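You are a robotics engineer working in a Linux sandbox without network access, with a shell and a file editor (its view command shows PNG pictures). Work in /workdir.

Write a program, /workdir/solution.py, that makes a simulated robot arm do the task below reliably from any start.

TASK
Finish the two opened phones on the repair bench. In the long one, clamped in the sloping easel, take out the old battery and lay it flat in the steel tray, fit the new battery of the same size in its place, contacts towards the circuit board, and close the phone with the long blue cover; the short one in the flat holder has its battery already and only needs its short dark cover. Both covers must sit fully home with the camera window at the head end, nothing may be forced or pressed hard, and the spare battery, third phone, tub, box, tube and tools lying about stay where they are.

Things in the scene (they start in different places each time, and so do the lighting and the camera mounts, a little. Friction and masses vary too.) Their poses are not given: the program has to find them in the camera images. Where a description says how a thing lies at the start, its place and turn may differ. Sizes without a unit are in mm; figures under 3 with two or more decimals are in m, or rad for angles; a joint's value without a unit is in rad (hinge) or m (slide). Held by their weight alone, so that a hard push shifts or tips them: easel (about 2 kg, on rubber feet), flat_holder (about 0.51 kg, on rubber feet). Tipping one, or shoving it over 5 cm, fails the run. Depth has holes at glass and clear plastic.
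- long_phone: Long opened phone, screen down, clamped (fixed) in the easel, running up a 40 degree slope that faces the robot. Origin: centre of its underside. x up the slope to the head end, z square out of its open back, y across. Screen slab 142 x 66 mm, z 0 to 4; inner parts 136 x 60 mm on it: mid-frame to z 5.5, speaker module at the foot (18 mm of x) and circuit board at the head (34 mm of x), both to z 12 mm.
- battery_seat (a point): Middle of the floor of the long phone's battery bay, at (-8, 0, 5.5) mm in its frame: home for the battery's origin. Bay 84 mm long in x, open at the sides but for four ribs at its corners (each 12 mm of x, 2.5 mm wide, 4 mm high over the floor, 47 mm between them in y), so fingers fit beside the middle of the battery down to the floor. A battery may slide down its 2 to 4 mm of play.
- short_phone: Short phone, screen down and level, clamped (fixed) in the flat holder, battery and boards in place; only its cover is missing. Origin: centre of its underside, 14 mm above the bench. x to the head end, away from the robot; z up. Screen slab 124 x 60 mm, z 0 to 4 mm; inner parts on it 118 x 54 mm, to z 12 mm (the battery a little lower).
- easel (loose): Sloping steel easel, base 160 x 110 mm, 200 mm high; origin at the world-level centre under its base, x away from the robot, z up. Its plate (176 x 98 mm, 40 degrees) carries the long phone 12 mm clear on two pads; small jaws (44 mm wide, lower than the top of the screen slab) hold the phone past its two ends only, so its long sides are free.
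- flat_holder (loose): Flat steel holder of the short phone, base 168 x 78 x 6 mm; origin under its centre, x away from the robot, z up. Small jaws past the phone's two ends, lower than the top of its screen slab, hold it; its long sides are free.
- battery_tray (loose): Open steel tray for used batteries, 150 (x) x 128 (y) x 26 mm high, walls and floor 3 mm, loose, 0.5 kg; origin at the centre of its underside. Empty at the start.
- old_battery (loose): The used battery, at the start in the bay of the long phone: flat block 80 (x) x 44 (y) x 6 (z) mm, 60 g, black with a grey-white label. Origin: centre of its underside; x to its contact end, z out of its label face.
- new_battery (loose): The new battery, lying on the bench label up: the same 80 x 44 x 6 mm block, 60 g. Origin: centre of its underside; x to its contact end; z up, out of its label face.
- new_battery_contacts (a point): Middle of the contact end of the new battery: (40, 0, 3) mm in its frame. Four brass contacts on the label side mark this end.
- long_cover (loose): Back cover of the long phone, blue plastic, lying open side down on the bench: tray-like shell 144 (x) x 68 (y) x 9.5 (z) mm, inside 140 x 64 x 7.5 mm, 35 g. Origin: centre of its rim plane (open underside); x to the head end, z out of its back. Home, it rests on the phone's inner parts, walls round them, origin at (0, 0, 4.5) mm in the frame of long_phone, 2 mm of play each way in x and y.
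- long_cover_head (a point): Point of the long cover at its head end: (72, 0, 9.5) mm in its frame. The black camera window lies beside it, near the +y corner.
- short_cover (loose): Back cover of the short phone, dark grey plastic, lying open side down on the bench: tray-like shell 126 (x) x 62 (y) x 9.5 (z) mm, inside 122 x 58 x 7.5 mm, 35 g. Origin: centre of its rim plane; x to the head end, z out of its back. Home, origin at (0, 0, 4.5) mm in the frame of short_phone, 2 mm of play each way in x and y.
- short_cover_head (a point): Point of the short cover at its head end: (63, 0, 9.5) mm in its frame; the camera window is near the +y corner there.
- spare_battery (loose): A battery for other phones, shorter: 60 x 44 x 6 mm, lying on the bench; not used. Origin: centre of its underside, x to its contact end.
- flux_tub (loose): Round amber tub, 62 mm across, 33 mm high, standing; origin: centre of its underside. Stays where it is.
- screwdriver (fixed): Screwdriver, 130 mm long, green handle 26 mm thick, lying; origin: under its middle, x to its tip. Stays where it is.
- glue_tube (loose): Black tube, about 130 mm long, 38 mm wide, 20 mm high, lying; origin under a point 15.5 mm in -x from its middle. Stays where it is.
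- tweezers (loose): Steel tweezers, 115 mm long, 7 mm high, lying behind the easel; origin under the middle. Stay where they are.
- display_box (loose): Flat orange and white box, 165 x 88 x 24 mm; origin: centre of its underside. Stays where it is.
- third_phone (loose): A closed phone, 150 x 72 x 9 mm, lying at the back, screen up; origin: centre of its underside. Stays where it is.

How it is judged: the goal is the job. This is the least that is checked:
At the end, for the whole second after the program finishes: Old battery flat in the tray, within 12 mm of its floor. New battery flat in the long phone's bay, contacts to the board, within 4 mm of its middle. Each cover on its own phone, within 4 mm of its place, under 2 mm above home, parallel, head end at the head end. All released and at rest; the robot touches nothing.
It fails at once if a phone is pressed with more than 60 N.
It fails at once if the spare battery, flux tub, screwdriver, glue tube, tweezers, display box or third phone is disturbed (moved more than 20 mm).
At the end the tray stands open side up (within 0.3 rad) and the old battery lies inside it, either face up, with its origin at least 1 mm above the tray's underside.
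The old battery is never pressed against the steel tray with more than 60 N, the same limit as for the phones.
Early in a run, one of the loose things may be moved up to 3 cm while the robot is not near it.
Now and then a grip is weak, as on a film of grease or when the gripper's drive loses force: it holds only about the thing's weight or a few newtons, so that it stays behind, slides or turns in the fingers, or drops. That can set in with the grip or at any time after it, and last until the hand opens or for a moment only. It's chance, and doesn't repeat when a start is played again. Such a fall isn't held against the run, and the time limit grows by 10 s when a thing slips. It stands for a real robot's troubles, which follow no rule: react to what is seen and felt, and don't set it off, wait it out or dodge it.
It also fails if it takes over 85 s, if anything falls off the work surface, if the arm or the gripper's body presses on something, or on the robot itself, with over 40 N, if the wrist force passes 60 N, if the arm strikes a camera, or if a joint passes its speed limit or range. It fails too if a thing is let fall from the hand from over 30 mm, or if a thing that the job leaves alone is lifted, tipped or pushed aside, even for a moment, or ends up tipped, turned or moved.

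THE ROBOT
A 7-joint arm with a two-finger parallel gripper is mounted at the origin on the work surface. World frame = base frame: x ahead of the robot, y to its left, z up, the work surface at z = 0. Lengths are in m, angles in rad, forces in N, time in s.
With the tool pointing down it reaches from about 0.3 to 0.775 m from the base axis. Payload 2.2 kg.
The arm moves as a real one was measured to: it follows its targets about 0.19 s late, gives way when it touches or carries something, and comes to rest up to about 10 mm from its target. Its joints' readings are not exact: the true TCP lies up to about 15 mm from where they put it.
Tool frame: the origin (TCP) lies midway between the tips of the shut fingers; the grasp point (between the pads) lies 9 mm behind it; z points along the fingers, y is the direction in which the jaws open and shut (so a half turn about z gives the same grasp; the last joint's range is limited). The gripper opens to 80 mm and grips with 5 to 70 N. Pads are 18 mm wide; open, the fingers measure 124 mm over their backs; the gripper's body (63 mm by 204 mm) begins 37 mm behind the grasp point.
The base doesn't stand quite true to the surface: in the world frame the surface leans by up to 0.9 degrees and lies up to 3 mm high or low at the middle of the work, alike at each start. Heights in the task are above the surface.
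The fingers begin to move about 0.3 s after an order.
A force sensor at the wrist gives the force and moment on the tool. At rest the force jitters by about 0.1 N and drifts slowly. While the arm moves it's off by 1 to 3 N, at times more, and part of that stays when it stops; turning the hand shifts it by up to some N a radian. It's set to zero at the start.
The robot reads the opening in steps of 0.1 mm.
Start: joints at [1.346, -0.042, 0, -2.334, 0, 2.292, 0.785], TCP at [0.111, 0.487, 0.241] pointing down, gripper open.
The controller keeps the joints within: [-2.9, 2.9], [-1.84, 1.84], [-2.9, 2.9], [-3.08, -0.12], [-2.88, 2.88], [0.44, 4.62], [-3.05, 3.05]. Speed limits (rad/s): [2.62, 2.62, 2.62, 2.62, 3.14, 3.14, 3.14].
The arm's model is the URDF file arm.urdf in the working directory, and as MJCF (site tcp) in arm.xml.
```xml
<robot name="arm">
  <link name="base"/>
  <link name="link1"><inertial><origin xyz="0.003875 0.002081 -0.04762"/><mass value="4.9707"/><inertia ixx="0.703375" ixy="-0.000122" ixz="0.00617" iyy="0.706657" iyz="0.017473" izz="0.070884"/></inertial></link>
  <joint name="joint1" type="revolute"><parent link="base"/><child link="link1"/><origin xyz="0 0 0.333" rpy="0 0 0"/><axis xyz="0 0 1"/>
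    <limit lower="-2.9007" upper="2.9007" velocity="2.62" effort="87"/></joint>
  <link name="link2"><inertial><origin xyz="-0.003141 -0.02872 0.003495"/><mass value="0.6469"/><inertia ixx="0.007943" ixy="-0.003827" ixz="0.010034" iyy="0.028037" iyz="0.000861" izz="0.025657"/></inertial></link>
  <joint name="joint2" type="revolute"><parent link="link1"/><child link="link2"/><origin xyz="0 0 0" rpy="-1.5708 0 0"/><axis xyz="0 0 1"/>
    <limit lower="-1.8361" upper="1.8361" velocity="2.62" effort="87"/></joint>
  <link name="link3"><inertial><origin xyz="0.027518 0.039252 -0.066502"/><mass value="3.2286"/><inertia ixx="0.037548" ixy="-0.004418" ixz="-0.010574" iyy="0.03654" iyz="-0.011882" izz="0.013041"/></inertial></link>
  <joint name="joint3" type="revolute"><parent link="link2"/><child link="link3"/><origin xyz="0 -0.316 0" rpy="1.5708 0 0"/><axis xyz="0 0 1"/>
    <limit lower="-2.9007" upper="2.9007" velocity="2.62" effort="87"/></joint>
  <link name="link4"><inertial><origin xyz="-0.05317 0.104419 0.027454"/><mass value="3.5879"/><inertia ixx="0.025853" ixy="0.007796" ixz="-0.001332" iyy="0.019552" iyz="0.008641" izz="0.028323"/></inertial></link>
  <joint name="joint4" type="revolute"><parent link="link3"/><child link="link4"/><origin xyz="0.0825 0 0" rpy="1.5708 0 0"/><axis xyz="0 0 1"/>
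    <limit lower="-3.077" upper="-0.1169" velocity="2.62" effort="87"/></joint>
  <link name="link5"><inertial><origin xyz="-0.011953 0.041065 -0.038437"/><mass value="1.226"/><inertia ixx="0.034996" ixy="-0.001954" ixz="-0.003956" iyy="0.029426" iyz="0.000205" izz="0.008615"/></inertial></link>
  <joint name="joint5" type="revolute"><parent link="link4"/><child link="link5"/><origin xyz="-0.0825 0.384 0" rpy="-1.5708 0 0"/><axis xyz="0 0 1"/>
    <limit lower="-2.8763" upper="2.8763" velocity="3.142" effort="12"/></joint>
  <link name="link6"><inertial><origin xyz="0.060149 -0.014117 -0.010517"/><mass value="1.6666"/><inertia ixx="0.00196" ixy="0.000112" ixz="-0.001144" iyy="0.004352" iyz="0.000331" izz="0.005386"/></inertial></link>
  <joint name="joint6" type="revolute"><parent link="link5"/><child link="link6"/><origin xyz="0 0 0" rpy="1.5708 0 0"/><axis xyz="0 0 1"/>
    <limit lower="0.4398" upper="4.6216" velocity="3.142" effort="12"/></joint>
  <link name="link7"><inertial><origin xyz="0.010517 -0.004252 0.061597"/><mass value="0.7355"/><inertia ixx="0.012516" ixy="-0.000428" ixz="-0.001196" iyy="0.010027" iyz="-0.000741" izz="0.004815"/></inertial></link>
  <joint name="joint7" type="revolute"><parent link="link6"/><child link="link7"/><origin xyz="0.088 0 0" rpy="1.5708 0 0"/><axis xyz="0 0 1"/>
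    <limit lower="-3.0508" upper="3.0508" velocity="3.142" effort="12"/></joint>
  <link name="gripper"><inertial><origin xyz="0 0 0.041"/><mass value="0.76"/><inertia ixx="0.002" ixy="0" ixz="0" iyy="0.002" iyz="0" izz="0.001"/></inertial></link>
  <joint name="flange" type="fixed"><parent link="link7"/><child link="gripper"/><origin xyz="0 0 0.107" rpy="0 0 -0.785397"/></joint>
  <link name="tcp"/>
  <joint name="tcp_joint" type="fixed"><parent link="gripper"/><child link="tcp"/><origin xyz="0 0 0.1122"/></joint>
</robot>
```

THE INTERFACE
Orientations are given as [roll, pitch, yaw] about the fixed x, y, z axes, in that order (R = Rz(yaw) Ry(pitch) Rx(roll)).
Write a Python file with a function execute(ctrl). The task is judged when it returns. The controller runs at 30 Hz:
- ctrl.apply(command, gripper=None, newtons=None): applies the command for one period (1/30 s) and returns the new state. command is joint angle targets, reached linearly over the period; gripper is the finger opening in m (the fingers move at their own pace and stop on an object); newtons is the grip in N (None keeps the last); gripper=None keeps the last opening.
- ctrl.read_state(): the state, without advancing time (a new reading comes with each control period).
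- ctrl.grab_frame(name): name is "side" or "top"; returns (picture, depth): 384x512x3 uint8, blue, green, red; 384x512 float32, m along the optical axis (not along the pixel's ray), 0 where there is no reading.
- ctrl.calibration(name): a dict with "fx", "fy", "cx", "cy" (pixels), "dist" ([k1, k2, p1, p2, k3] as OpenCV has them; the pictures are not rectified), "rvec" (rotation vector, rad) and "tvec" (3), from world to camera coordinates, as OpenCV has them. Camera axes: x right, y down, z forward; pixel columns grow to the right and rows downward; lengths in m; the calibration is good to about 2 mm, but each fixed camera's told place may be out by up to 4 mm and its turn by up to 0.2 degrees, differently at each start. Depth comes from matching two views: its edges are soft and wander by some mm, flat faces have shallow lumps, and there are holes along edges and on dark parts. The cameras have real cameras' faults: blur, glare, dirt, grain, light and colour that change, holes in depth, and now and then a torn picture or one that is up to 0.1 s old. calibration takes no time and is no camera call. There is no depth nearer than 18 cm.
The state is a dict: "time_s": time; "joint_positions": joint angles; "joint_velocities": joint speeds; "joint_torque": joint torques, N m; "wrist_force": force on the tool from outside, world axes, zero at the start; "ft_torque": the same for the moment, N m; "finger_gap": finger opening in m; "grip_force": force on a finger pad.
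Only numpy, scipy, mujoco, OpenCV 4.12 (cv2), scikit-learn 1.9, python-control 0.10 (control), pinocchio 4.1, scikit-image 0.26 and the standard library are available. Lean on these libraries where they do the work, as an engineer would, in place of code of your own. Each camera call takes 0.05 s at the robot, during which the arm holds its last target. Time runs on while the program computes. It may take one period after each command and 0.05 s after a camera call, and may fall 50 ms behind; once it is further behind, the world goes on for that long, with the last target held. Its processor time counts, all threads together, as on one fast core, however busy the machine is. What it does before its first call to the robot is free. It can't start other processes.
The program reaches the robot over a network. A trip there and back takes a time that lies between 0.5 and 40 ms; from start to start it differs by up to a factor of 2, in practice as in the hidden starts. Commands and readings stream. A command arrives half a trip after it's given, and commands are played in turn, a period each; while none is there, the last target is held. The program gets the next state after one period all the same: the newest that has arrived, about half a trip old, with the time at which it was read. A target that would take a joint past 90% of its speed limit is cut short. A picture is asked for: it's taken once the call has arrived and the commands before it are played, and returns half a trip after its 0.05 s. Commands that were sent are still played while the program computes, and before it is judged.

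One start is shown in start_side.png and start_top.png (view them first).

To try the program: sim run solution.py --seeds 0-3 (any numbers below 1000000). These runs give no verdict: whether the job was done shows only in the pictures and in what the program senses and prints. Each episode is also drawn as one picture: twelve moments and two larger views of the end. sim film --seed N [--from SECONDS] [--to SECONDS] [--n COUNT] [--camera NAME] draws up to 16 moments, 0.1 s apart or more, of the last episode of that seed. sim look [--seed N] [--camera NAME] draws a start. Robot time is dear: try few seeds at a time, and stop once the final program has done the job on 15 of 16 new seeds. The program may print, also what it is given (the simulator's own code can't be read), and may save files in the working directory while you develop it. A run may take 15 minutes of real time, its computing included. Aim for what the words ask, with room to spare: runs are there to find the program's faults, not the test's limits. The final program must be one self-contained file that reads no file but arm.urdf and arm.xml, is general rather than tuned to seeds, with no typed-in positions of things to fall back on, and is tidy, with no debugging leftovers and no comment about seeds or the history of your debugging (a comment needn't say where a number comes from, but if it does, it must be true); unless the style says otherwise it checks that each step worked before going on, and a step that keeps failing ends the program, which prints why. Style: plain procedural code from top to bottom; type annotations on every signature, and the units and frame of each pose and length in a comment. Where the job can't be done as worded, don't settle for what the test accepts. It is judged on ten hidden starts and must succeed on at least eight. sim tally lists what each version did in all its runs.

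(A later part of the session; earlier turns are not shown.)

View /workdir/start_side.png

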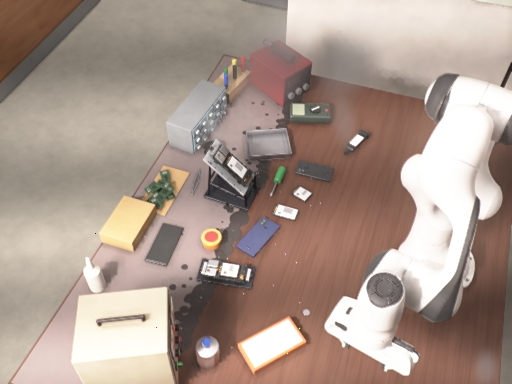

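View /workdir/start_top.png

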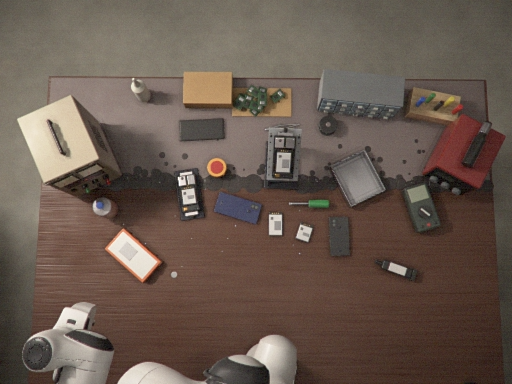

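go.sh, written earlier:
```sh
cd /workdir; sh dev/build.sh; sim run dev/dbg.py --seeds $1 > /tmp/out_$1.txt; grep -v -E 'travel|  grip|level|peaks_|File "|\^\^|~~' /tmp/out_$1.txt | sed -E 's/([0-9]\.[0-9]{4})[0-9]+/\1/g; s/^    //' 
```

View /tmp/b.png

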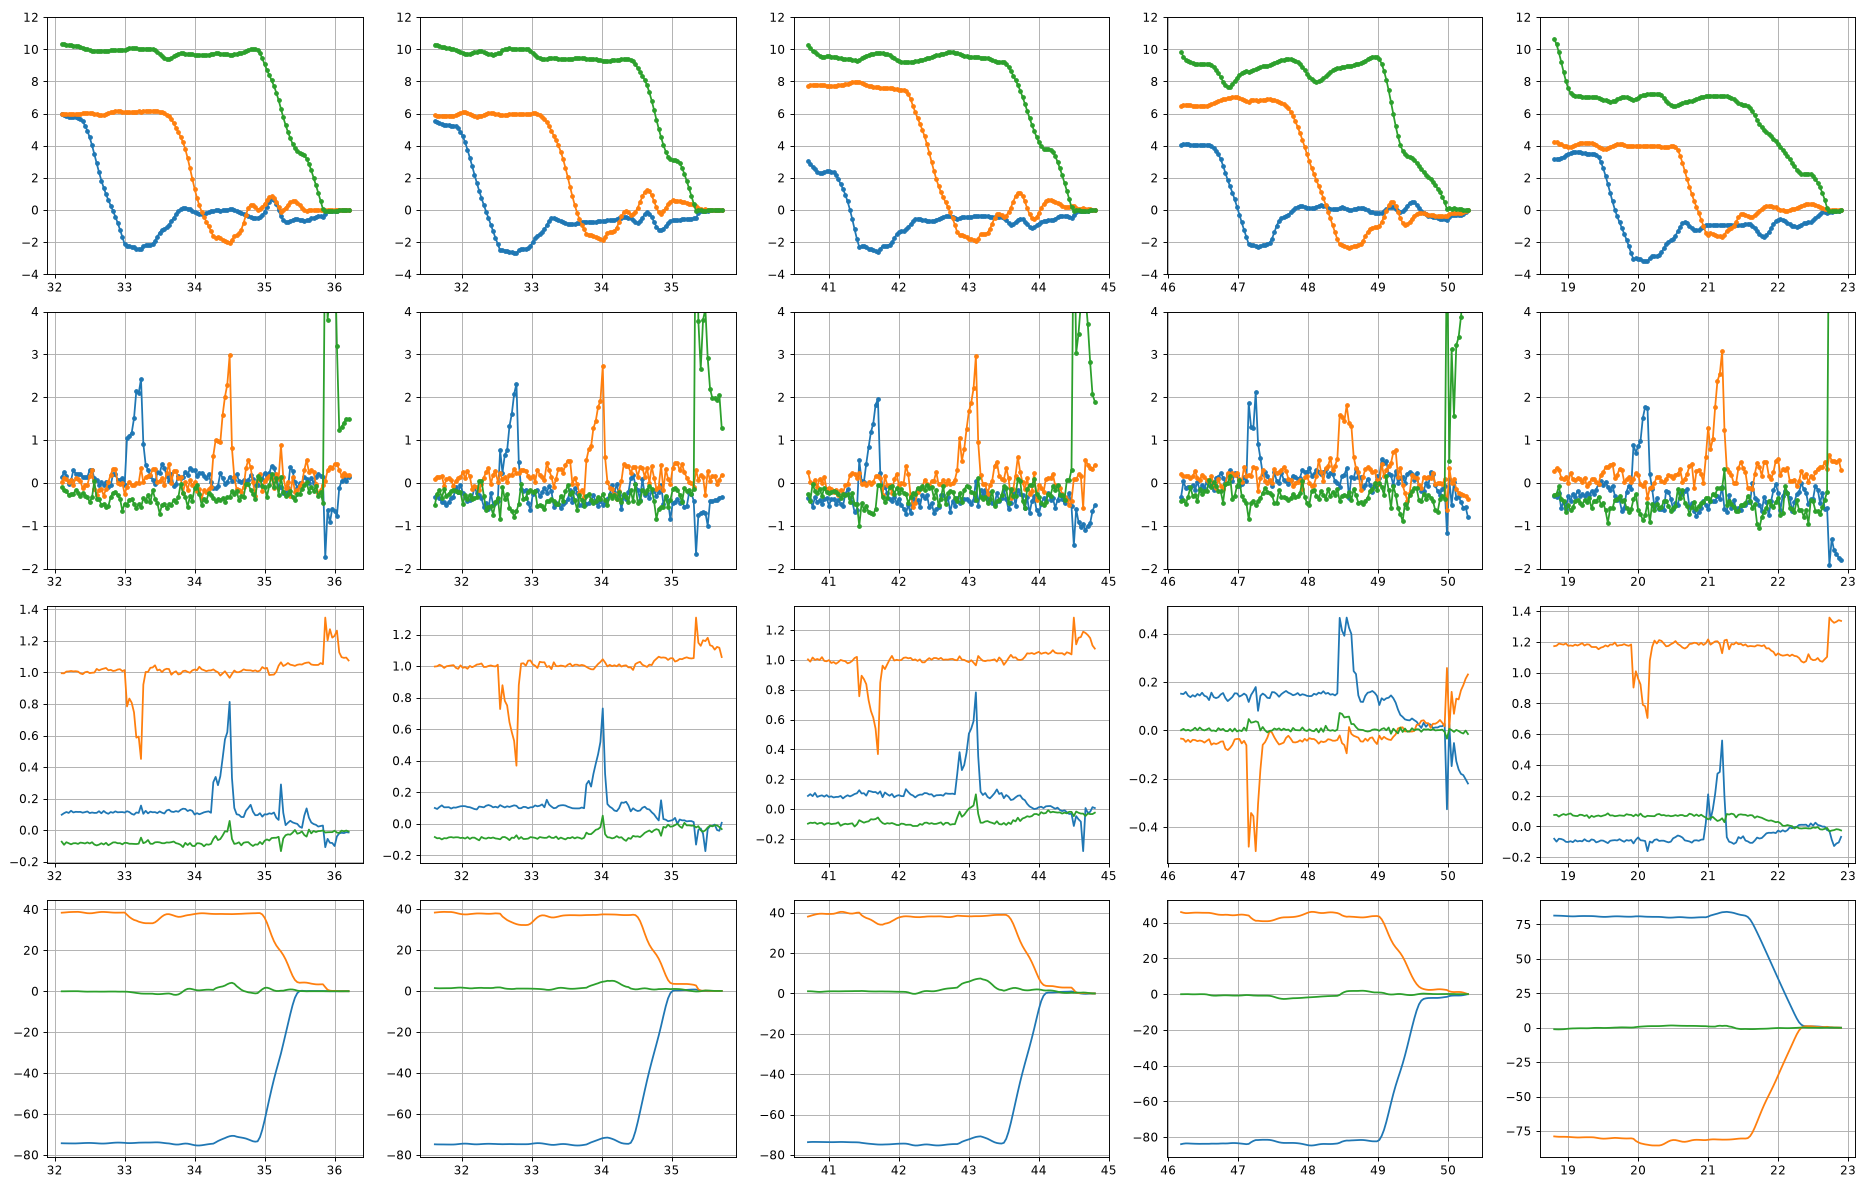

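```bash
cd /workdir && cat > /tmp/e6.py <<'E'
import sys,re; sys.path.insert(0,'dev')
from ed import *
f='src/b_shapes.py'
sub(f,"    play: tuple = ()     # each way at home, in x and y (m)","    back_off: tuple = () # from each wall to the middle of its play, with what the hand gives, in x and y (m)")
sub(f,"(0.08, -0.082), (0.002, 0.0015))","(0.08, -0.082), (0.0022, 0.0016))")
sub(f,"(0.002, 0.002))","(0.0022, 0.0029))")
f='src/g_hand.py'
sub(f,"GIVE = 0.0002        # how far the hand has gone on by the time a wall is felt (m)\n","")
sub(f,"-part.play[axis] - 0.011","-0.013")
sub(f,"part.play[axis] + GIVE","part.back_off[axis]")
sub('src/e_scene.py','''    """Map cells within reach on which no known thing but the named one lies."""''','''    """Map cells within reach on which no known thing but the named one lies on the bench."""''')
sub('src/e_scene.py',"        if other != name:\n","        if other != name and on_bench(pose):\n")
sub('src/e_scene.py',"def unclaimed(",'''def on_bench(pose: Array) -> bool:
    """Whether a thing at this pose lies on the bench itself."""
    return pose[2, 3] < 0.002


def unclaimed(''')
sub('src/e_scene.py',"name != ignore and pose[2, 3] < 0.002","name != ignore and on_bench(pose)")
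sub(f,"    on_bench = pose[2, 3] < 0.002\n    on_floor = on_bench or","    on_floor = on_bench(pose) or")
sub(f,"if on_bench else","if on_bench(pose) else")
sub(f,"if on_bench:","if on_bench(pose):")
cut('src/z_main.py','def stands_of',None,'''def things_for(scene: Scene, parts: tuple[Part, ...]) -> dict[str, tuple[Shape, Array]]:
    """The known things that must be seen to deal with these parts."""
    names = {thing.name for part in parts for thing in (part, part.stand)}
    return {name: thing for name, thing in scene.things.items() if name in names}


def renew(arm: Arm, scene: Scene, parts: tuple[Part, ...]) -> None:
    """Renew the poses of the parts and their stands from the newest pictures; the first part must be found."""
    seen = [name for name, (_, pose) in things_for(scene, parts).items() if on_bench(pose) and refind(scene, name)]
    if parts[0].name not in seen:
        find_again(arm, scene, parts[0])


def attempt(arm: Arm, scene: Scene, parts: tuple[Part, ...]) -> None:
    """Try once to move the first of the parts to its place and see it there; Setback if that goes wrong."""
    part = parts[0]
    if not pick(arm, scene, part):
        lay_down(arm, scene, free_place(arm, scene))
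        if not pick(arm, scene, part):
            raise Setback(f"there is no room for the grip that the {part.name} needs")
    if part is OLD_BATTERY:
        take_to_tray(arm, scene)
    else:
        take_to_phone(arm, scene)
    stand_back(arm, scene, things_for(scene, parts[:2]))
    if not is_home(scene, part, FELT_SLACK):
        raise Setback(f"the {part.name} is not seen in its place")


def bring_home(arm: Arm, scene: Scene, parts: tuple[Part, ...]) -> None:
    """Move the first of the parts to its place, trying again after a setback; the next is kept in view."""
    part = parts[0]
    for _ in range(TRIES):
        try:
            return attempt(arm, scene, parts)
        except Setback as setback:
            print(f"{arm.state['time_s']:.1f} s: {setback}")
        if arm.part is not None:
            with suppress(Setback):
                lay_down(arm, scene, free_place(arm, scene))
        if arm.part is not None:
            raise Failure(f"the {part.name} could not be laid down again")
        stand_back(arm, scene, things_for(scene, parts[:2]))
        # Pictures can show that a battery is home; a cover must be felt to go home.
        if part.shape is BATTERY and is_home(scene, part, UNFELT_SLACK):
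            return
        renew(arm, scene, parts)
    raise Failure(f"the {part.name} is still not in its place after {TRIES} tries")


def execute(ctrl: Any) -> None:
    """Do the job; if it cannot be finished, print why."""
    model = mujoco.MjModel.from_xml_path("arm.xml")
    cameras = [open_camera(ctrl, name) for name in ("top", "side")]
    arm = open_arm(ctrl, model)
    try:
        scene = first_survey(arm, cameras)
        for index, part in enumerate(PARTS):
            if index:
                renew(arm, scene, PARTS[index:])
            bring_home(arm, scene, PARTS[index:])
            print(f"{arm.state['time_s']:.1f} s: the {part.name} is in its place")
    except (Failure, Setback) as failure:
        stay_put(arm)
        wait(arm, 0.2)
        print(f"stopped: {failure}")
''')
sub('src/f_plan.py','wanted: list[tuple[Shape, Array]]','wanted: dict[str, tuple[Shape, Array]]')
sub('src/f_plan.py','for shape, place in wanted:','for shape, place in wanted.values():')
E
python3 /tmp/e6.py; sed -i "s/'travel|  grip|level/'travel|  grip|refind.* [01]\\\\.[0-9]+ \\\\[ *-?[0-2]\\\\.[0-9]* +-?[0-2]\\\\.[0-9]* +[-0-9.]+ *\\\\]\$|level/" dev/go.sh; cat dev/go.sh; sh dev/go.sh 104-107
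```

```text
cd /workdir; sh dev/build.sh; sim run dev/dbg.py --seeds $1 > /tmp/out_$1.txt; grep -v -E 'travel|  grip|refind.* [01]\.[0-9]+ \[ *-?[0-2]\.[0-9]* +-?[0-2]\.[0-9]* +[-0-9.]+ *\]$|level|peaks_|File "|\^\^|~~' /tmp/out_$1.txt | sed -E 's/([0-9]\.[0-9]{4})[0-9]+/\1/g; s/^    //' 
seed 104: ran (54.63 s, 2.41 s of it while the program computed)
  peaks (forces smoothed over 0.04 s; joint_speed as a share of its limit): {'wrist_N': 12.04, 'joint_speed': 0.66}
  printed:
  easel 0.93 [ 0.3 -0.1  2.4]
  touch old battery -0.0003 [0. 0. 0. 0. 0. 0.] 5.1
  inspect 0.98 [ -0.2   1.6   0.2  -0.4 -28.5   0.6] 6.5917
     then 0.93 [-0.7  1.2  0.  -0.  -0.   1.4]
  lay 0.0004 9.1833
12.0 s: the old battery is in its place
  refind short cover 0.37 [ 1.6  1.5 11.6] 1.0 [  1.9 -22.1  -0.2]
  touch new battery 0.0005 [-0.  0.  0.  0. -0.  0.] 14.5167
  inspect 0.79 [ -1.6  -0.2   0.   -0.5 -35.9   0. ] 17.2417
     then 0.81 [-2.2 -0.2  0.  -0.  -0.  -0.1]
  wall 0 [-0.4  3.5  1.7] [-2.6  3.5  2.1] [ 2.4 -0.2 -0.2] 19.2417
  wall 1 [-0.4  0.4  1.7] [-0.4 -1.2  1.4] [ 0.   2.7 -0.2] 20.275
  down True [-0.2  0.3 -0.7 -0.3 -0.7  0.4] [-0.9 -0.9  5.7] 21.8083
  on phone new battery 0.84 [ -1.5   0.9   0.   -5.5 -15.5  -1.7]
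24.6 s: the new battery is in its place
  touch long cover 0.0001 [ 0.  0.  0. -0.  0.  0.] 27.2083
  inspect 1.0 [ -0.3   0.   -0.1   1.2 -25.8   3.6] 31.0333
     then 1.0 [-0.4  0.2  0.   0.  -0.   0. ]
  wall 0 [-2.2  3.5  4.3] [-4.4  3.6  4.7] [ 2.  -0.1 -0.4] 33.0667
  wall 1 [-2.2 -0.4  4.3] [-2.  -3.3  4.3] [-0.4  1.8 -0.3] 34.1667
  down True [-1.7 -0.4 -0.5  1.4 -0.1 -2.7] [-1.  -0.6  7.5] 35.6333
  on phone long cover 0.98 [-2.9 -0.4 -0.7  8.6 -9.9  0.1]
38.4 s: the long cover is in its place
  touch short cover 0.0002 [ 0. -0.  0.  0.  0. -0.] 40.8667
  inspect 0.9 [ 0.2 -1.2  1.   0.7 -5.4  2.5] 44.0917
     then 0.95 [-0.2 -1.2  0.   0.  -0.  -0.5]
  wall 0 [-4.   3.5  4.3] [-6.2  3.6  4.5] [ 2.1  0.1 -0.2] 47.75
  wall 1 [-4.   0.8  4.3] [-4.5 -2.1  4. ] [0.2 1.3 0.1] 48.7167
  down True [-4.2  0.9  1.5 -0.6  1.2  0. ] [-1.   0.7  5.2] 50.25
  on phone short cover 0.73 [ 0.1 -0.3  1.   9.  -8.8 -8.4]
53.2 s: the short cover is in its place
log 00.1811
seed 105: ran (67.99 s, 2.77 s of it while the program computed)
  peaks (forces smoothed over 0.04 s; joint_speed as a share of its limit): {'wrist_N': 8.82, 'joint_speed': 0.68}
  printed:
  easel 0.94 [ 0.5 -0.  -1.7]
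  touch old battery 0.0004 [ 0.  0.  0. -0.  0.  0.] 4.975
  inspect 0.96 [-1.8  0.2  0.  -0.5  8.9  0.5] 6.4667
     then 0.96 [-1.7  0.2 -0.  -0.   0.   0.4]
  lay 0.0014 9.5
12.6 s: the old battery is in its place
  refind short cover 0.41 [4.7 0.  1.2] 0.93 [  5.1 -15.6   0.1]
  slide [-0.0241 -0.0064  0.        ] 5.7435e-05 15.5167
  slid [ 0.1988 -0.1107  7.0030] 16.4167
16.9 s: the new battery had to be slid clear of its neighbours
  on phone new battery 0.41 [ 2.7 -6.   0.8 -0.8 16.6  5. ]
  on phone new battery 0.53 [-29.   -6.4   3.3 -18.7 -46.1   9.2]
  touch new battery 0.0002 [ 0.007  0.     0.     0.    -0.    -0.   ] 21.7333
  inspect 0.92 [  2.6   0.   -0.1  -0.1 -12.6   0.6] 25.425
     then 0.92 [ 2.5  0.  -0.  -0.  -0.   0.2]
  early contact [0.0034 0.0038 0.0033]
  wall 0 [-2.3  3.5  4.3] [-4.5  3.3  4.4] [2.4 0.3 0.3] 27.825
  wall 1 [-2.3 -0.2  4.3] [-2.4 -1.8  4.3] [-0.2  1.8 -0.3] 28.7917
  down True [-2.1  0.   2.2  0.4 -0.7 -0.3] [-0.   0.6  5. ] 30.225
  on phone new battery 1.0 [ -2.6   0.4  -0.1  -6.1 -25.1  -2.5]
32.8 s: the new battery is in its place
  touch long cover 0.0015 [-0. -0.  0.  0.  0. -0.] 36.4583
  inspect 0.98 [  4.   -0.5   0.1   1.7 -32.8  -0.3] 40.4917
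     then 0.98 [ 3.2 -0.5  0.   0.  -0.  -3.4]
  no wall 0
the long cover did not go home
  inspect 1.0 [  2.6   0.3   0.7   1.3 -32.6   2.8] 43.925
     then 0.94 [ 1.6  0.   0.   0.  -0.   0.6]
  wall 0 [-2.1  3.5  3.3] [-4.3  3.5  3.6] [ 1.4 -0.2 -0.2] 46.025
  wall 1 [-2.1 -0.6  3.3] [-2.  -3.5  3.1] [ 0.1  2.8 -0.7] 47.2583
  down True [-2.2 -0.1 -0.7  0.9 -0.4 -0.3] [-0.9  1.3  6.1] 48.725
  on phone long cover 1.0 [-4.1 -0.9 -0.7  0.2 -4.9  1. ]
51.2 s: the long cover is in its place
  touch short cover -0.0002 [ 0. -0.  0. -0. -0. -0.] 53.8417
  inspect 0.86 [ 0.9 -1.2  0.7  0.9  9.  -2. ] 56.6
     then 0.84 [ 0.7 -1.1  0.   0.  -0.  -2.7]
  wall 0 [-1.   3.5  4.3] [-3.2  3.5  4.8] [ 2.3 -0.1 -0.5] 60.325
  wall 1 [-1.  -2.1  4.3] [-0.4 -5.   4.2] [ 0.   1.1 -0. ] 61.5583
  down True [-0.7 -2.  -0.2 -0.  -2.1 -0.2] [-0.9 -0.6  5.1] 63.325
  on phone short cover 0.62 [  0.3  -0.5   1.6   0.5 -18.1   5.5]
66.5 s: the short cover is in its place
log 00.4487
seed 106: ran (23.39 s, 5.0 s of it while the program computed)
  peaks (forces smoothed over 0.04 s; joint_speed as a share of its limit): {'wrist_N': 10.12, 'joint_speed': 0.6}
  printed:
  easel 0.9 [ 0.4  0.1 -0.8]
  touch old battery 0.0001 [ 0.  0.  0.  0. -0. -0.] 5.7667
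  inspect 1.0 [-2.8 -0.5 -0.2 -0.1 45.6 -0.5] 7.275
     then 1.0 [-2.2 -0.2 -0.  -0.   0.  -0.1]
  lay 0.0006 10.4417
13.4 s: the old battery is not seen in its place
  refind short cover 0.14 [  0.1  -5.2 -15.9] 1.0 [ 18.3 -17.1  -3.1]
  on phone old battery 0.35 [ 3.  -5.  -0.2  0.9  0.8  4. ]
  on phone old battery 0.32 [-34.5   5.4  -3.5 -19.5 -16.6 -32.6]
  on phone old battery 0.3 [ 2.4 -4.9 -0.3  1.  -4.3  6.7]
  on phone old battery 0.33 [-32.8  -6.   -0.8 -10.7   0.6  10.6]
stopped: the old battery is lost, or lies face down or where it cannot be gripped
log 00.5000
seed 107: ran (62.68 s, 2.84 s of it while the program computed)
  peaks (forces smoothed over 0.04 s; joint_speed as a share of its limit): {'wrist_N': 9.52, 'joint_speed': 0.69}
  printed:
  easel 0.91 [ 0.8 -0.   0.8]
  touch old battery -0.0002 [ 0.  0.  0. -0. -0.  0.] 5.4917
  inspect 0.98 [-2.7 -0.2 -0.  -0.5 14.8 -0.3] 7.0583
     then 0.96 [-2.4 -0.1 -0.  -0.   0.  -0.2]
  lay 0.0029 10.0667
13.0 s: the old battery is in its place
  refind new battery 0.37 [ -9.1   5.3 -20.6] 0.99 [-11.2 -18.  -38.5]
  touch new battery 0.0009 [ 0.  0.  0. -0. -0.  0.] 15.975
  inspect 0.95 [-1.9 -0.6 -0.  -0.5 27.2  1. ] 19.0833
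     then 0.93 [-1.3 -0.3 -0.  -0.   0.   0.3]
  wall 0 [-0.6  3.5  1.7] [-2.8  3.4  1.8] [ 2.4 -0.  -0.1] 21.1167
  wall 1 [-0.6 -0.4  1.7] [-0.6 -2.   1.8] [-0.2  2.9 -0.4] 22.2167
  down True [-0.3 -0.6 -0.2 -0.6  0.2 -0.5] [-0.9  0.3  6.9] 23.75
  on phone new battery 1.0 [ -1.7  -0.3  -0.3  -6.6 -20.7   3.1]
26.3 s: the new battery is in its place
  slide [0.0116 0.0434 0.        ] 0.0010 29.1167
  slid [ 3.4098e-04 -7.4363e-01  4.2351e+00] 30.25
30.8 s: the long cover had to be slid clear of its neighbours
  touch long cover 0.0012 [ 0.014  0.     0.     0.    -0.    -0.   ] 35.0667
  inspect 0.93 [ -1.4  -0.6   0.5   1.  -30.8   5.3] 38.0417
     then 0.88 [-1.6 -0.6  0.   0.  -0.   1.6]
  wall 0 [-3.3  3.5  4.3] [-5.5  3.4  4.7] [2.2 0.2 0.1] 40.275
  wall 1 [-3.3 -1.   4.3] [-3.5 -3.9  4.3] [ 0.   2.7 -0.1] 41.5083
  down True [-2.8 -1.2 -1.3  0.1 -2.  -1.1] [-0.9  0.1  6.1] 42.975
  on phone long cover 1.0 [-4.  -1.4 -0.6  4.5 -8.5  2.4]
45.5 s: the long cover is in its place
  touch short cover -0.0002 [ 0.014 -0.    -0.     0.    -0.    -0.   ] 48.525
  inspect 0.92 [  4.5  -0.9   0.8   0.3 -16.5   3.5] 51.9333
     then 0.91 [ 4.2 -0.8  0.   0.  -0.   0.5]
  wall 0 [-2.   3.5  4.3] [-4.2  3.7  4.6] [0.7 0.1 0.1] 55.425
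  wall 1 [-2.  -0.1  4.3] [-2. -3.  4.] [-0.4  1.7 -0.2] 56.525
  down True [-1.9  0.2 -0.9 -0.1  0.   0. ] [-1.4  0.2  5. ] 58.1917
  on phone short cover 0.74 [-1.1 -0.9  0.8  6.  -5.7 -6.7]
61.2 s: the short cover is in its place
log 00.1267
seed 104 drawn, picture: /workdir/pics/film_53_104.png
seed 105 drawn, picture: /workdir/pics/film_53_105.png
seed 106 drawn, picture: /workdir/pics/film_53_106.png
seed 107 drawn, picture: /workdir/pics/film_53_107.png
4 run
```

```bash
cd /workdir/dev; export OMP_NUM_THREADS=1 OPENBLAS_NUM_THREADS=1; ls ../data/run*; grep -A45 "seed 105" /tmp/out_104-107.txt | grep -E "grip|way out|refind"; cat > t27.py <<'E'
from lg import *
log,F=load(glob.glob('../data/run_00.5000*')[0][12:-4])
for f in F: print(round(f[0],1),f[1],len(f[3]),round(f[-1][2],2),f[-1][0][:3,3].round(3))
fits([f for f in F if 12<f[0]<16 and len(f[3])<90],['search'])
log,F=load(glob.glob('../data/run_00.4487*')[0][12:-4]); plot(log,[(21,23),(26,30.5),(41,43.5)])
print([(round(l[1]['time_s'],1),round(l[1]['grip_force'],1)) for l in log if l[1]['finger_gap']<0.069 and l[1]['grip_force']<39 and l[2][1]==0])
E
python3 t27.py
```

View /workdir/pics/film_53_106.png

View /tmp/b.png

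```text
../data/run_00.12673.pkl
../data/run_00.18119.pkl
../data/run_00.20431.pkl
../data/run_00.20875.pkl
../data/run_00.26518.pkl
../data/run_00.30598.pkl
../data/run_00.33822.pkl
../data/run_00.36794.pkl
../data/run_00.37184.pkl
../data/run_00.41719.pkl
../data/run_00.44877.pkl
../data/run_00.45343.pkl
../data/run_00.50004.pkl
      grip 0.043428999999999995 39.9829638004303 [ 0.3 -0.3  0.3] [ 0.0002  0.      0.0009  0.0005 -0.002  -0.0003] 5.575
      refind tray 0.69 [0.2 0.6 4.3] 0.69 [0.2 0.5 3.9]
      refind easel 0.89 [ 0.3 -0.  -0.1] 0.89 [ 0.3 -0.   0.6]
      refind flat holder 0.91 [ 0.  -0.   0.9] 0.91 [-0.   0.  -0.3]
      refind new battery 1.0 [-0.1  0.1 -2.2] 1.0 [-0.1  0.1 -3.4]
      refind long cover 1.0 [0.2 0.6 6.2] 1.0 [0.2 0.7 7.2]
      refind short cover 0.41 [4.7 0.  1.2] 0.93 [  5.1 -15.6   0.1]
      refind easel 0.89 [-0.   0.  -0.4] 0.9 [-0.1  0.   0.3]
      refind flat holder 0.91 [-0.  -0.   0.5] 0.91 [-0.1  0.  -1.5]
      refind new battery 1.0 [ 0.  -0.3  8.1] 1.0 [-0.  -0.3 12.4]
      refind long cover 1.0 [ 0.  -0.3 -4.1] 1.0 [ 0.  -0.3 -4.5]
      refind short cover 0.91 [ 0.3 -0.2  1.3] 0.91 [ 0.3 -0.2  2.2]
      grip 0.043428999999999995 39.99652683734894 [0.2 0.2 0.3] [-0.0001  0.0003  0.0005  0.0007  0.0003  0.0001] 22.3667
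      refind easel 0.93 [-0.2  0.  -0.5] 0.93 [-0.2  0.   0.3]
0 search 296 0.9 [ 0.666 -0.1    0.   ]
0 first_survey 60 0.93 [ 0.655 -0.1    0.135]
0 search 110 0.92 [ 0.481 -0.328  0.   ]
0 search 156 0.81 [0.547 0.366 0.   ]
0 search 60 1.0 [ 0.452  0.069 -0.   ]
0 search 120 1.0 [ 0.429 -0.108  0.   ]
0 search 120 1.0 [ 0.429 -0.108  0.   ]
0 align_side_camera 350 0.88 [ 0.505 -0.002  0.   ]
0 align_side_camera 350 0.92 [ 0.504 -0.001  0.   ]
0 search 122 0.47 [0.739 0.21  0.   ]
0 search 122 0.47 [0.739 0.21  0.   ]
0 search 122 0.84 [0.421 0.274 0.   ]
0 search 122 0.96 [0.421 0.274 0.   ]
4.3 look 92 0.87 [ 0.626 -0.102  0.17 ]
4.3 check_easel 296 0.9 [ 0.666 -0.1    0.   ]
6.9 look 92 0.81 [ 0.627 -0.1    0.169]
6.9 inspect_grip 60 1.0 [ 0.621 -0.099  0.17 ]
6.9 inspect_grip 60 1.0 [ 0.622 -0.099  0.171]
6.9 refind 156 0.76 [ 0.546  0.366 -0.   ]
6.9 search 156 0.76 [ 0.546  0.366 -0.   ]
13.0 look 92 0.58 [0.386 0.268 0.259]
14.2 look 92 0.58 [0.387 0.267 0.26 ]
14.2 refind 296 0.89 [ 0.666 -0.1    0.   ]
14.2 search 296 0.89 [ 0.666 -0.1    0.   ]
14.2 refind 110 0.92 [ 0.481 -0.328  0.   ]
14.2 search 110 0.92 [ 0.481 -0.328  0.   ]
14.2 refind 156 0.76 [ 0.546  0.366 -0.   ]
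14.2 search 156 0.76 [ 0.547  0.366 -0.   ]
14.2 refind 60 1.0 [ 0.452  0.068 -0.   ]
14.2 search 60 1.0 [ 0.452  0.068 -0.   ]
14.2 refind 120 1.0 [ 0.429 -0.108  0.   ]
14.2 search 120 1.0 [ 0.429 -0.108  0.   ]
14.2 search 120 1.0 [ 0.429 -0.108  0.   ]
14.2 refind 122 0.14 [0.418 0.27  0.   ]
14.2 search 122 0.89 [ 0.426  0.25  -0.   ]
14.2 search 122 1.0 [ 0.427  0.25  -0.   ]
14.2 seen_on_phone 60 0.35 [ 0.659 -0.105  0.138]
14.2 seen_on_phone 60 0.32 [ 0.632 -0.094  0.111]
14.2 search 60 0.42 [ 0.546 -0.492  0.   ]
14.2 search 60 0.48 [ 0.336 -0.327 -0.   ]
14.2 search 68 0.49 [0.731 0.145 0.   ]
14.2 search 68 0.4 [0.74 0.25 0.  ]
14.2 search 68 0.39 [ 0.582 -0.208 -0.   ]
17.9 look 92 0.9 [ 0.329 -0.335  0.26 ]
17.9 seen_on_phone 60 0.3 [ 0.658 -0.105  0.137]
17.9 seen_on_phone 60 0.33 [ 0.631 -0.105  0.114]
17.9 search 60 0.43 [ 0.546 -0.492  0.   ]
17.9 search 60 0.43 [ 0.349 -0.337 -0.   ]
17.9 search 68 0.49 [ 0.731  0.145 -0.   ]
17.9 search 68 0.43 [0.74  0.251 0.   ]
17.9 search 68 0.26 [ 0.343  0.445 -0.   ]
21.4 look 92 0.6 [0.328 0.336 0.259]
[(5.0, 4.0), (5.0, 3.6), (5.1, 3.9), (5.1, 1.0), (5.1, 0.0), (5.2, 0.0), (5.2, 0.0), (5.2, 0.0), (5.3, 0.0), (5.3, 0.0), (5.3, 0.0), (5.4, 0.0), (5.4, 0.0), (5.4, 0.2), (21.8, 2.6), (21.8, 3.1), (21.8, 3.6), (21.9, 0.2), (21.9, 0.0), (21.9, 0.0), (22.0, 0.0), (22.0, 0.0), (22.0, 0.0), (22.1, 0.0), (22.1, 0.0), (22.1, 0.0), (22.2, 0.0), (22.2, 0.4), (22.2, 1.3), (22.5, 15.4), (22.5, 11.7), (22.5, 11.0), (22.6, 10.8), (22.6, 10.7), (54.3, 0.0), (54.3, 0.0)]
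```

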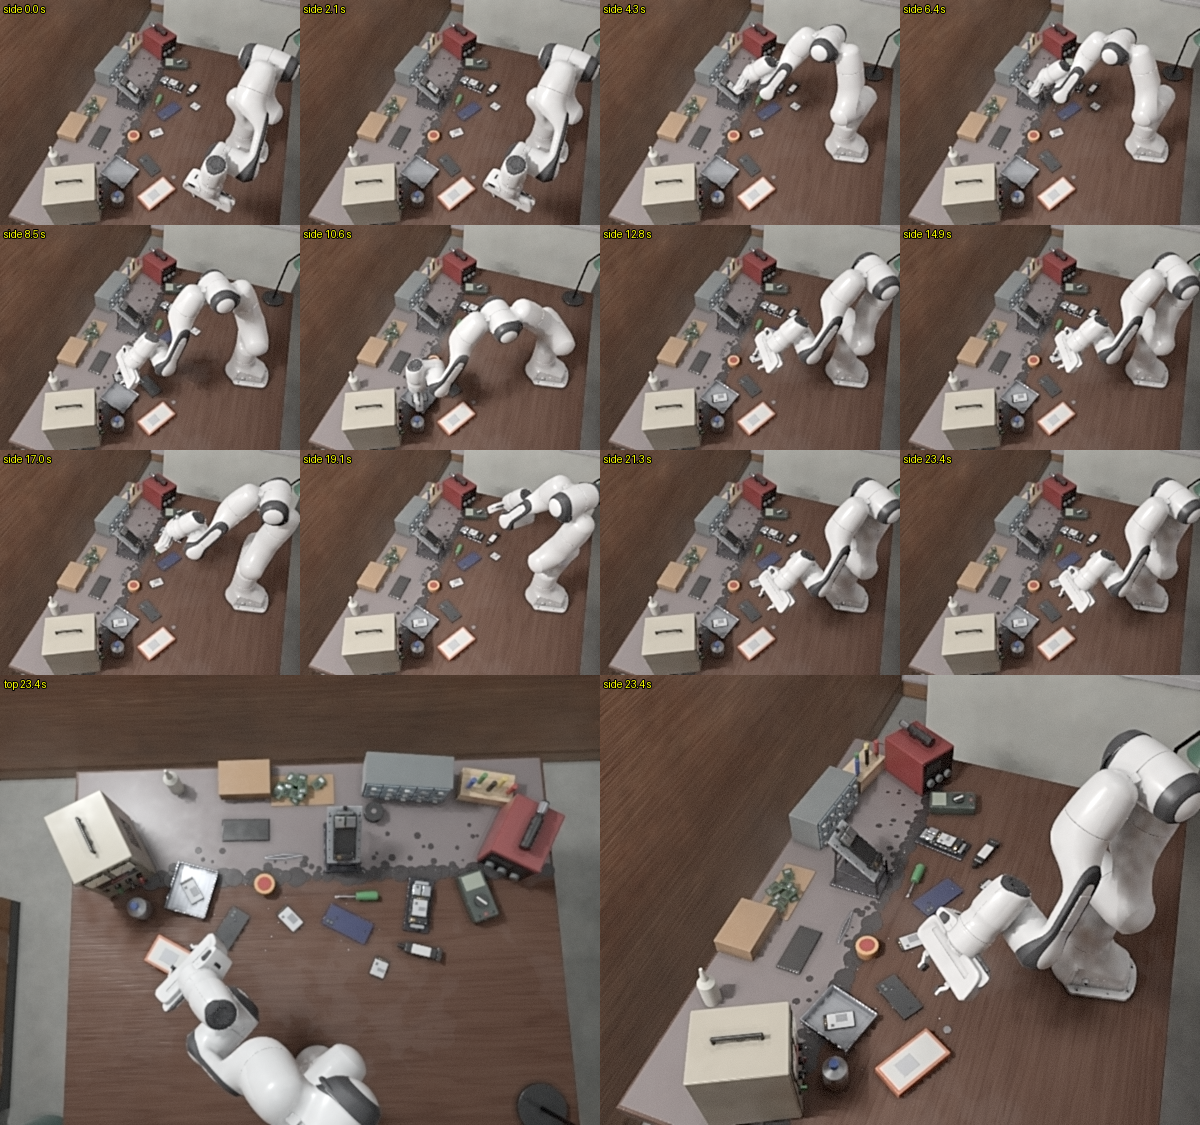

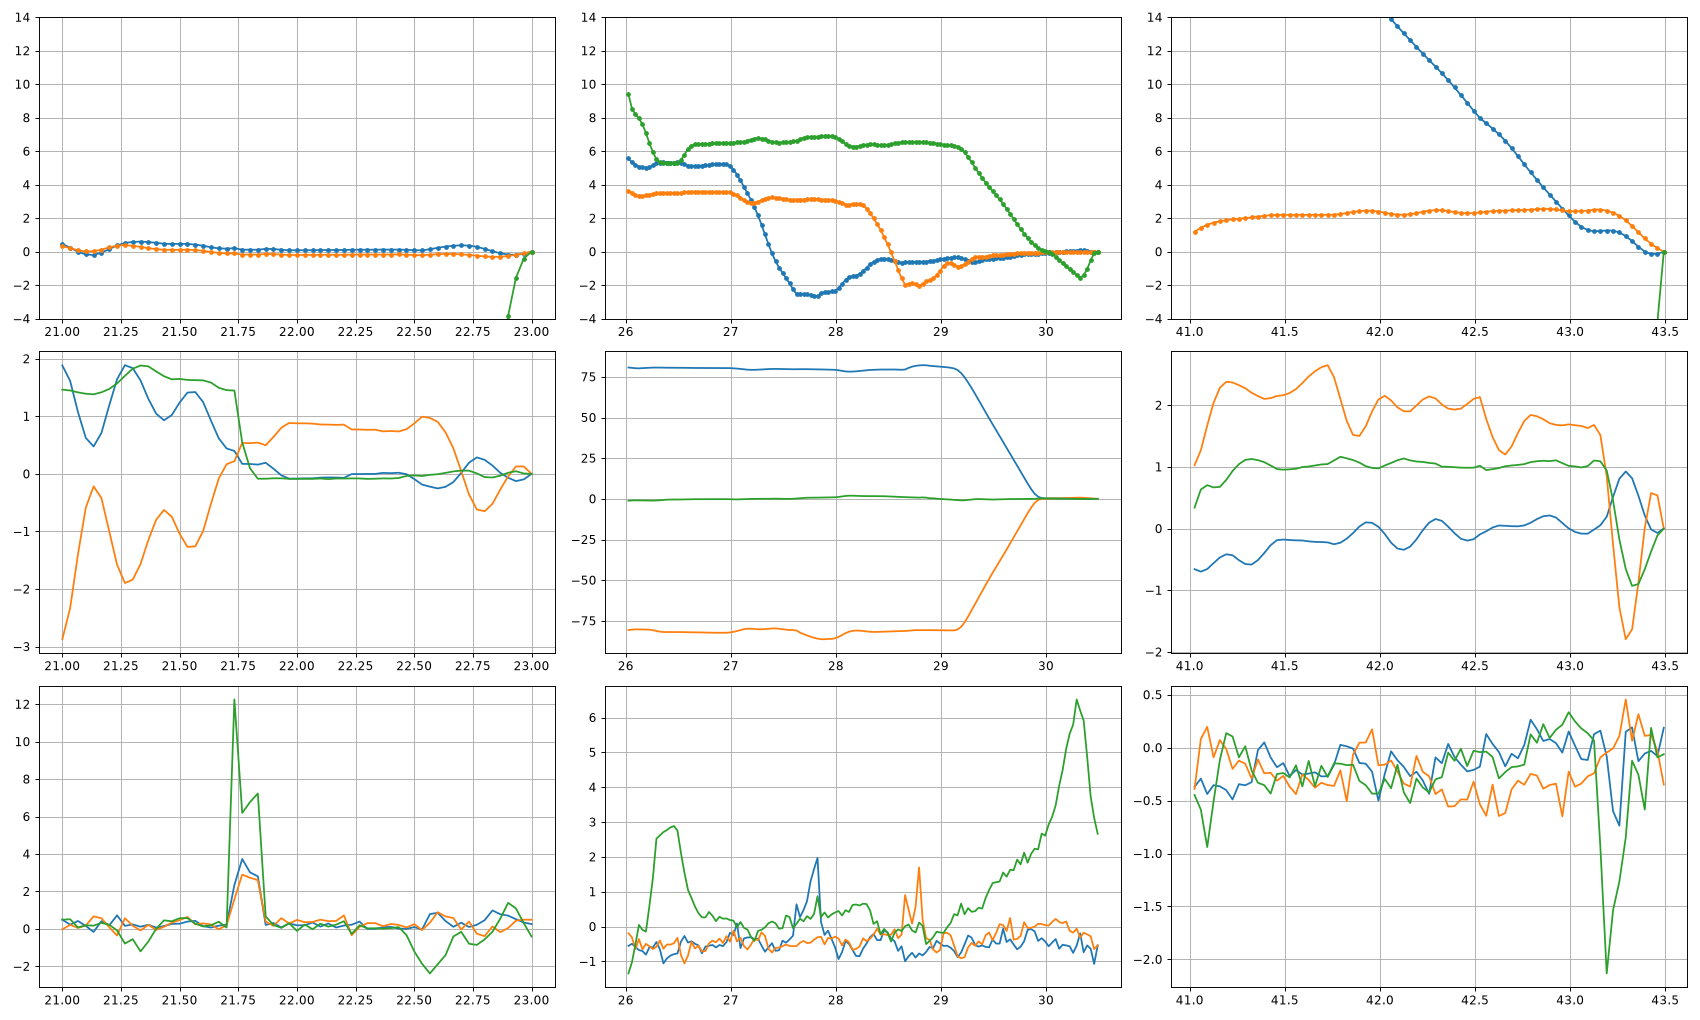

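```bash
cd /workdir/dev; export OMP_NUM_THREADS=1 OPENBLAS_NUM_THREADS=1; cat > t28.py <<'E'
from lg import *
pics=[]
for p in sorted(glob.glob('../data/run_*.pkl')):
  k=p[12:-4]; log,F=load(k)
  tr=[f for f in F if len(f[3])==156 and f[0]<9]
  tr=max(tr[-2:],key=lambda f:f[-1][2])[-1][0]
  vs=[f for f in F if len(f[2])==2 and 11.5<f[0]<17]
  if not vs: continue
  vs=vs[0][2]; inside=S.footprint(tr,(-50,50),(-40,40)); H=np.zeros(S.MAP_SHAPE,np.float32); o=[]
  for v in (vs,vs[:1],vs[::-1]):
    T,sc=S.match(v,H,S.BATTERY,inside); T2,_,f=S.fit_edges(vs,S.BATTERY.edges,S.shift(z=.003)@T,S.ON_BENCH); o+=[round(sc,2),round(f,2),'|']
  v0=[f for f in F if len(f[2])==2][0][2]; T0,s0=S.match(v0,H,S.BATTERY,inside); f0=S.fit_edges(v0,S.BATTERY.edges,T0,S.ON_BENCH)[2]
  print(k,*o,'empty',round(s0,2),round(f0,2)); pics.append(np.hstack([draw(v,[(S.BATTERY.edges[::2],T2)],tr[:3,3],36,3) for v in vs]))
pics+=[pics[0]*0]*(-len(pics)%4); cv2.imwrite('/tmp/a.png',np.vstack([np.hstack(pics[i:i+4]) for i in range(0,len(pics),4)]))
E
python3 t28.py
```

View /tmp/a.png

```text
00.12673 0.74 0.89 | 0.73 0.88 | 0.75 0.89 | empty 0.59 0.4
00.18119 0.72 0.71 | 0.64 0.71 | 0.76 0.71 | empty 0.6 0.45
00.20431 0.87 0.97 | 0.85 0.97 | 0.88 0.97 | empty 0.67 0.49
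00.20875 0.87 0.92 | 0.85 0.92 | 0.85 0.92 | empty 0.63 0.32
00.26518 0.87 0.92 | 0.82 0.93 | 0.9 0.92 | empty 0.6 0.42
00.30598 0.91 1.0 | 0.85 1.0 | 0.92 1.0 | empty 0.59 0.47
00.33822 0.86 0.96 | 0.78 0.98 | 0.89 0.96 | empty 0.66 0.38
00.36794 0.72 0.93 | 0.6 0.97 | 0.78 0.93 | empty 0.68 0.4
00.41719 0.87 0.98 | 0.85 0.98 | 0.88 0.97 | empty 0.61 0.23
00.44877 0.87 0.99 | 0.83 0.99 | 0.9 0.99 | empty 0.6 0.42
00.45343 0.91 0.92 | 0.86 0.92 | 0.91 0.92 | empty 0.56 0.37
00.50004 0.6 0.27 | 0.63 0.27 | 0.65 0.68 | empty 0.66 0.21
```

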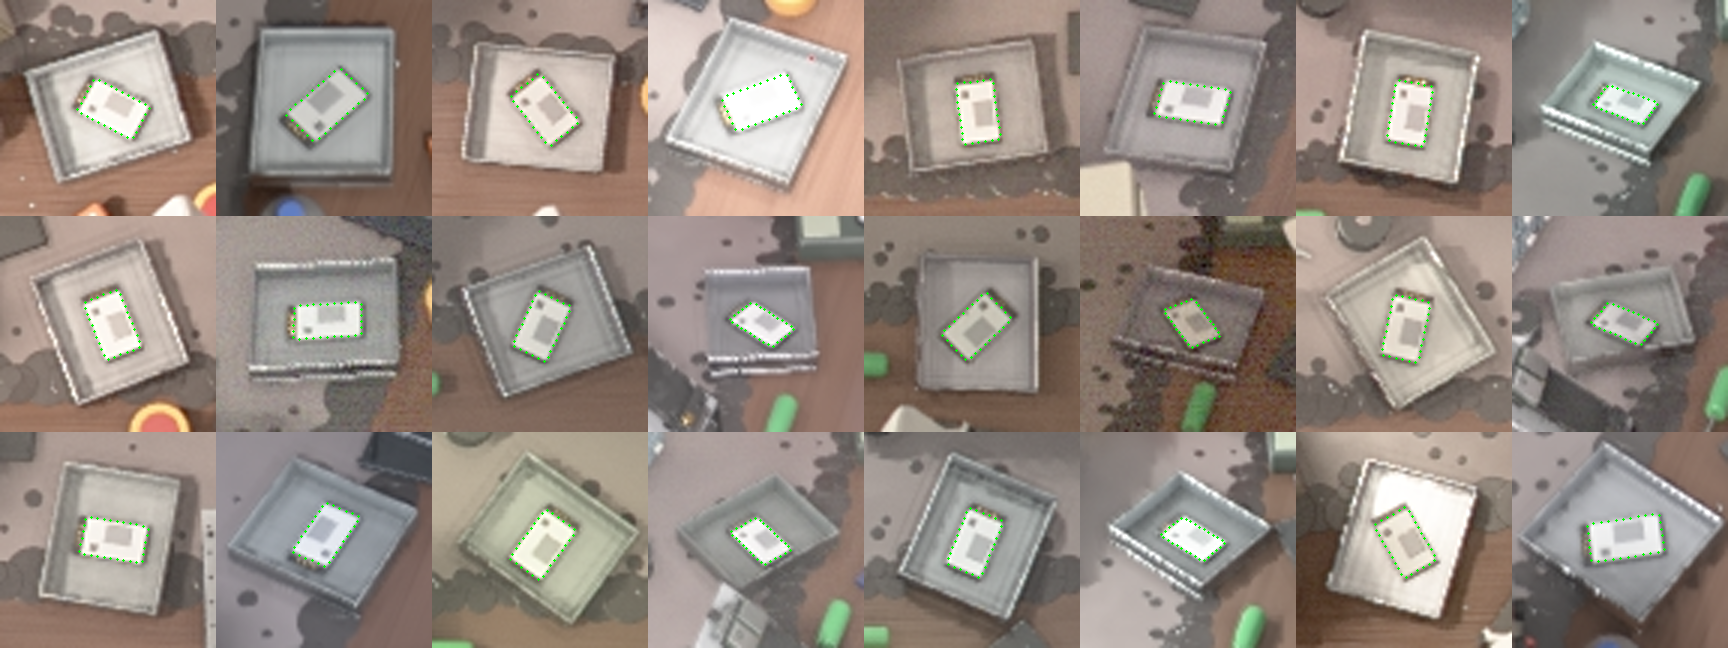

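```bash
cd /workdir && cat > /tmp/e7.py <<'E'
import sys,re; sys.path.insert(0,'dev')
from ed import *
f='src/b_shapes.py'
sub(f,'SPARE = Shape(','''BATTERY_ON_STEEL = Shape(
    "battery in the tray", (80, 44, 9), [(-60, 60, -40, 40, 0.75, 0, 0), *BATTERY.patches], (1, 0, 0), ALL_ROUND,
    moved_edges(shift(z=0.003), BATTERY.edges))
SPARE = Shape(''')
sub(f,"0.0043, (-0.075, 0.036)","0.003, (-0.097, 0.045)")
sub(f,"0.0043, (-0.083, 0.042)","0.003, (-0.107, 0.051)")
sub('src/e_scene.py',"{TRAY: 0.4, EASEL: 0.5}","{TRAY: 0.4, EASEL: 0.5, BATTERY_ON_STEEL: 0.55}")
sub('src/z_main.py',"for shape in (BATTERY, BATTERY_BACK))","for shape in (BATTERY_ON_STEEL, BATTERY_BACK))")
sub('src/g_hand.py',"[2, 3] < 0.0022","[2, 3] < 0.0025")
E
python3 /tmp/e7.py; cd dev; export OMP_NUM_THREADS=1 OPENBLAS_NUM_THREADS=1; cat > t28.py <<'E'
from lg import *
for p in sorted(glob.glob('../data/run_*.pkl')):
  k=p[12:-4]; log,F=load(k)
  tr=[f for f in F if len(f[3])==156 and f[0]<9]
  tr=max(tr[-2:],key=lambda f:f[-1][2])[-1][0]
  vs=[f for f in F if len(f[2])==2 and 11.5<f[0]<17]
  if not vs: continue
  vs=vs[0][2]; inside=S.footprint(tr,(-50,50),(-40,40)); H=np.zeros(S.MAP_SHAPE,np.float32); o=[]
  v0=[f for f in F if len(f[2])==2][0][2]
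  for v in (vs,v0):
   for sh in (S.BATTERY_ON_STEEL,S.BATTERY_BACK):
    T,sc=S.match(v,H,sh,inside); T2,_,f=S.fit_edges(v,sh.edges,T,S.ON_BENCH); o+=[round(sc,2),round(f,2),'|']
  print(k,*o)
E
python3 t28.py
```

```text
00.12673 0.76 0.89 | 0.1 0.28 | 0.48 0.3 | 0.09 0.32 |
00.18119 0.78 0.71 | 0.09 0.38 | 0.46 0.38 | 0.08 0.33 |
00.20431 0.69 0.97 | 0.13 0.28 | 0.44 0.43 | 0.15 0.34 |
00.20875 0.67 0.92 | 0.23 0.47 | 0.5 0.4 | 0.21 0.39 |
00.26518 0.68 0.93 | 0.21 0.43 | 0.48 0.47 | 0.2 0.37 |
00.30598 0.62 1.0 | 0.22 0.32 | 0.47 0.48 | 0.1 0.35 |
00.33822 0.67 0.98 | 0.25 0.51 | 0.47 0.41 | 0.14 0.42 |
00.36794 0.64 0.97 | 0.17 0.29 | 0.46 0.48 | 0.18 0.28 |
00.41719 0.66 0.98 | 0.23 0.47 | 0.45 0.29 | 0.2 0.48 |
00.44877 0.59 0.99 | 0.19 0.37 | 0.45 0.28 | 0.22 0.31 |
00.45343 0.57 0.92 | 0.33 0.43 | 0.49 0.42 | 0.25 0.27 |
00.50004 0.67 0.71 | 0.05 0.35 | 0.45 0.28 | 0.04 0.28 |
```

```bash
cd /workdir/dev; export OMP_NUM_THREADS=1 OPENBLAS_NUM_THREADS=1; cat > t29.py <<'E'
from t9 import *
p=S.DARK_COVER
for k,d in enumerate(recs()):
    arm,sc=start(d); H=S.obstacles(sc); home=S.home_of(sc,p); g=S.fitting_grips(sc,p)[0]; o=[]
    for s in (0,1,-1):
        pv=S.shift(p.corner[0],s*p.corner[1]); T=home@S.shift(.0035,s*.0035,.003)@pv@S.turn(s*p.tilt[0],p.tilt[1])@S.inverse(pv) if s else home
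        o.append(max([m for m in range(-18,31,3) if S.headroom(S.grown(H,m/1e3),S.transform(T@g,S.PALM))>0.002],default=-99))
    print(k,home[:2,3].round(3),round(S.yaw_of(home),2),S.twist_between(np.eye(4),g)[[0,4]],o)
E
python3 t29.py
```

```text
0 [0.5   0.399] 0.01 [-0.046 -0.35 ] [6, -6, 27]
1 [ 0.508 -0.326] -0.19 [0. 0.] [30, 30, 30]
2 [ 0.596 -0.361] -0.13 [0. 0.] [30, 30, 30]
3 [ 0.549 -0.346] 0.02 [0. 0.] [30, 30, 30]
4 [ 0.61  -0.351] -0.09 [0. 0.] [30, 30, 30]
5 [0.509 0.39 ] -0.02 [-0.046 -0.55 ] [9, -3, 30]
6 [ 0.598 -0.284] 0.15 [0. 0.] [30, 30, 30]
7 [0.578 0.247] -0.08 [0. 0.] [15, 15, 6]
8 [ 0.561 -0.371] -0.09 [0. 0.] [30, 30, 30]
9 [ 0.615 -0.374] -0.17 [0. 0.] [27, 30, 18]
10 [0.541 0.338] -0.07 [0. 0.] [30, 30, 30]
11 [0.489 0.391] 0.0 [-0.046 -0.35 ] [12, -3, 27]
12 [0.576 0.213] 0.01 [0. 0.] [6, 0, 0]
13 [0.516 0.417] -0.17 [0.007 0.   ] [-6, -12, -3]
14 [0.671 0.255] 0.13 [0. 0.] [30, 30, 30]
15 [0.568 0.285] 0.14 [0. 0.] [30, 30, 30]
16 [0.589 0.358] 0.09 [0. 0.] [15, 6, 24]
17 [0.455 0.302] 0.08 [0. 0.] [30, 30, 30]
18 [0.547 0.383] 0.03 [0. 0.] [9, 0, 12]
19 [0.499 0.426] -0.02 [-0.046 -0.55 ] [9, 6, 27]
20 [ 0.538 -0.327] -0.08 [0. 0.] [30, 30, 30]
21 [0.653 0.271] -0.07 [0. 0.] [30, 30, 30]
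22 [0.652 0.203] -0.19 [0. 0.] [30, 30, 30]
23 [ 0.578 -0.319] 0.08 [0. 0.] [30, 30, 30]
```

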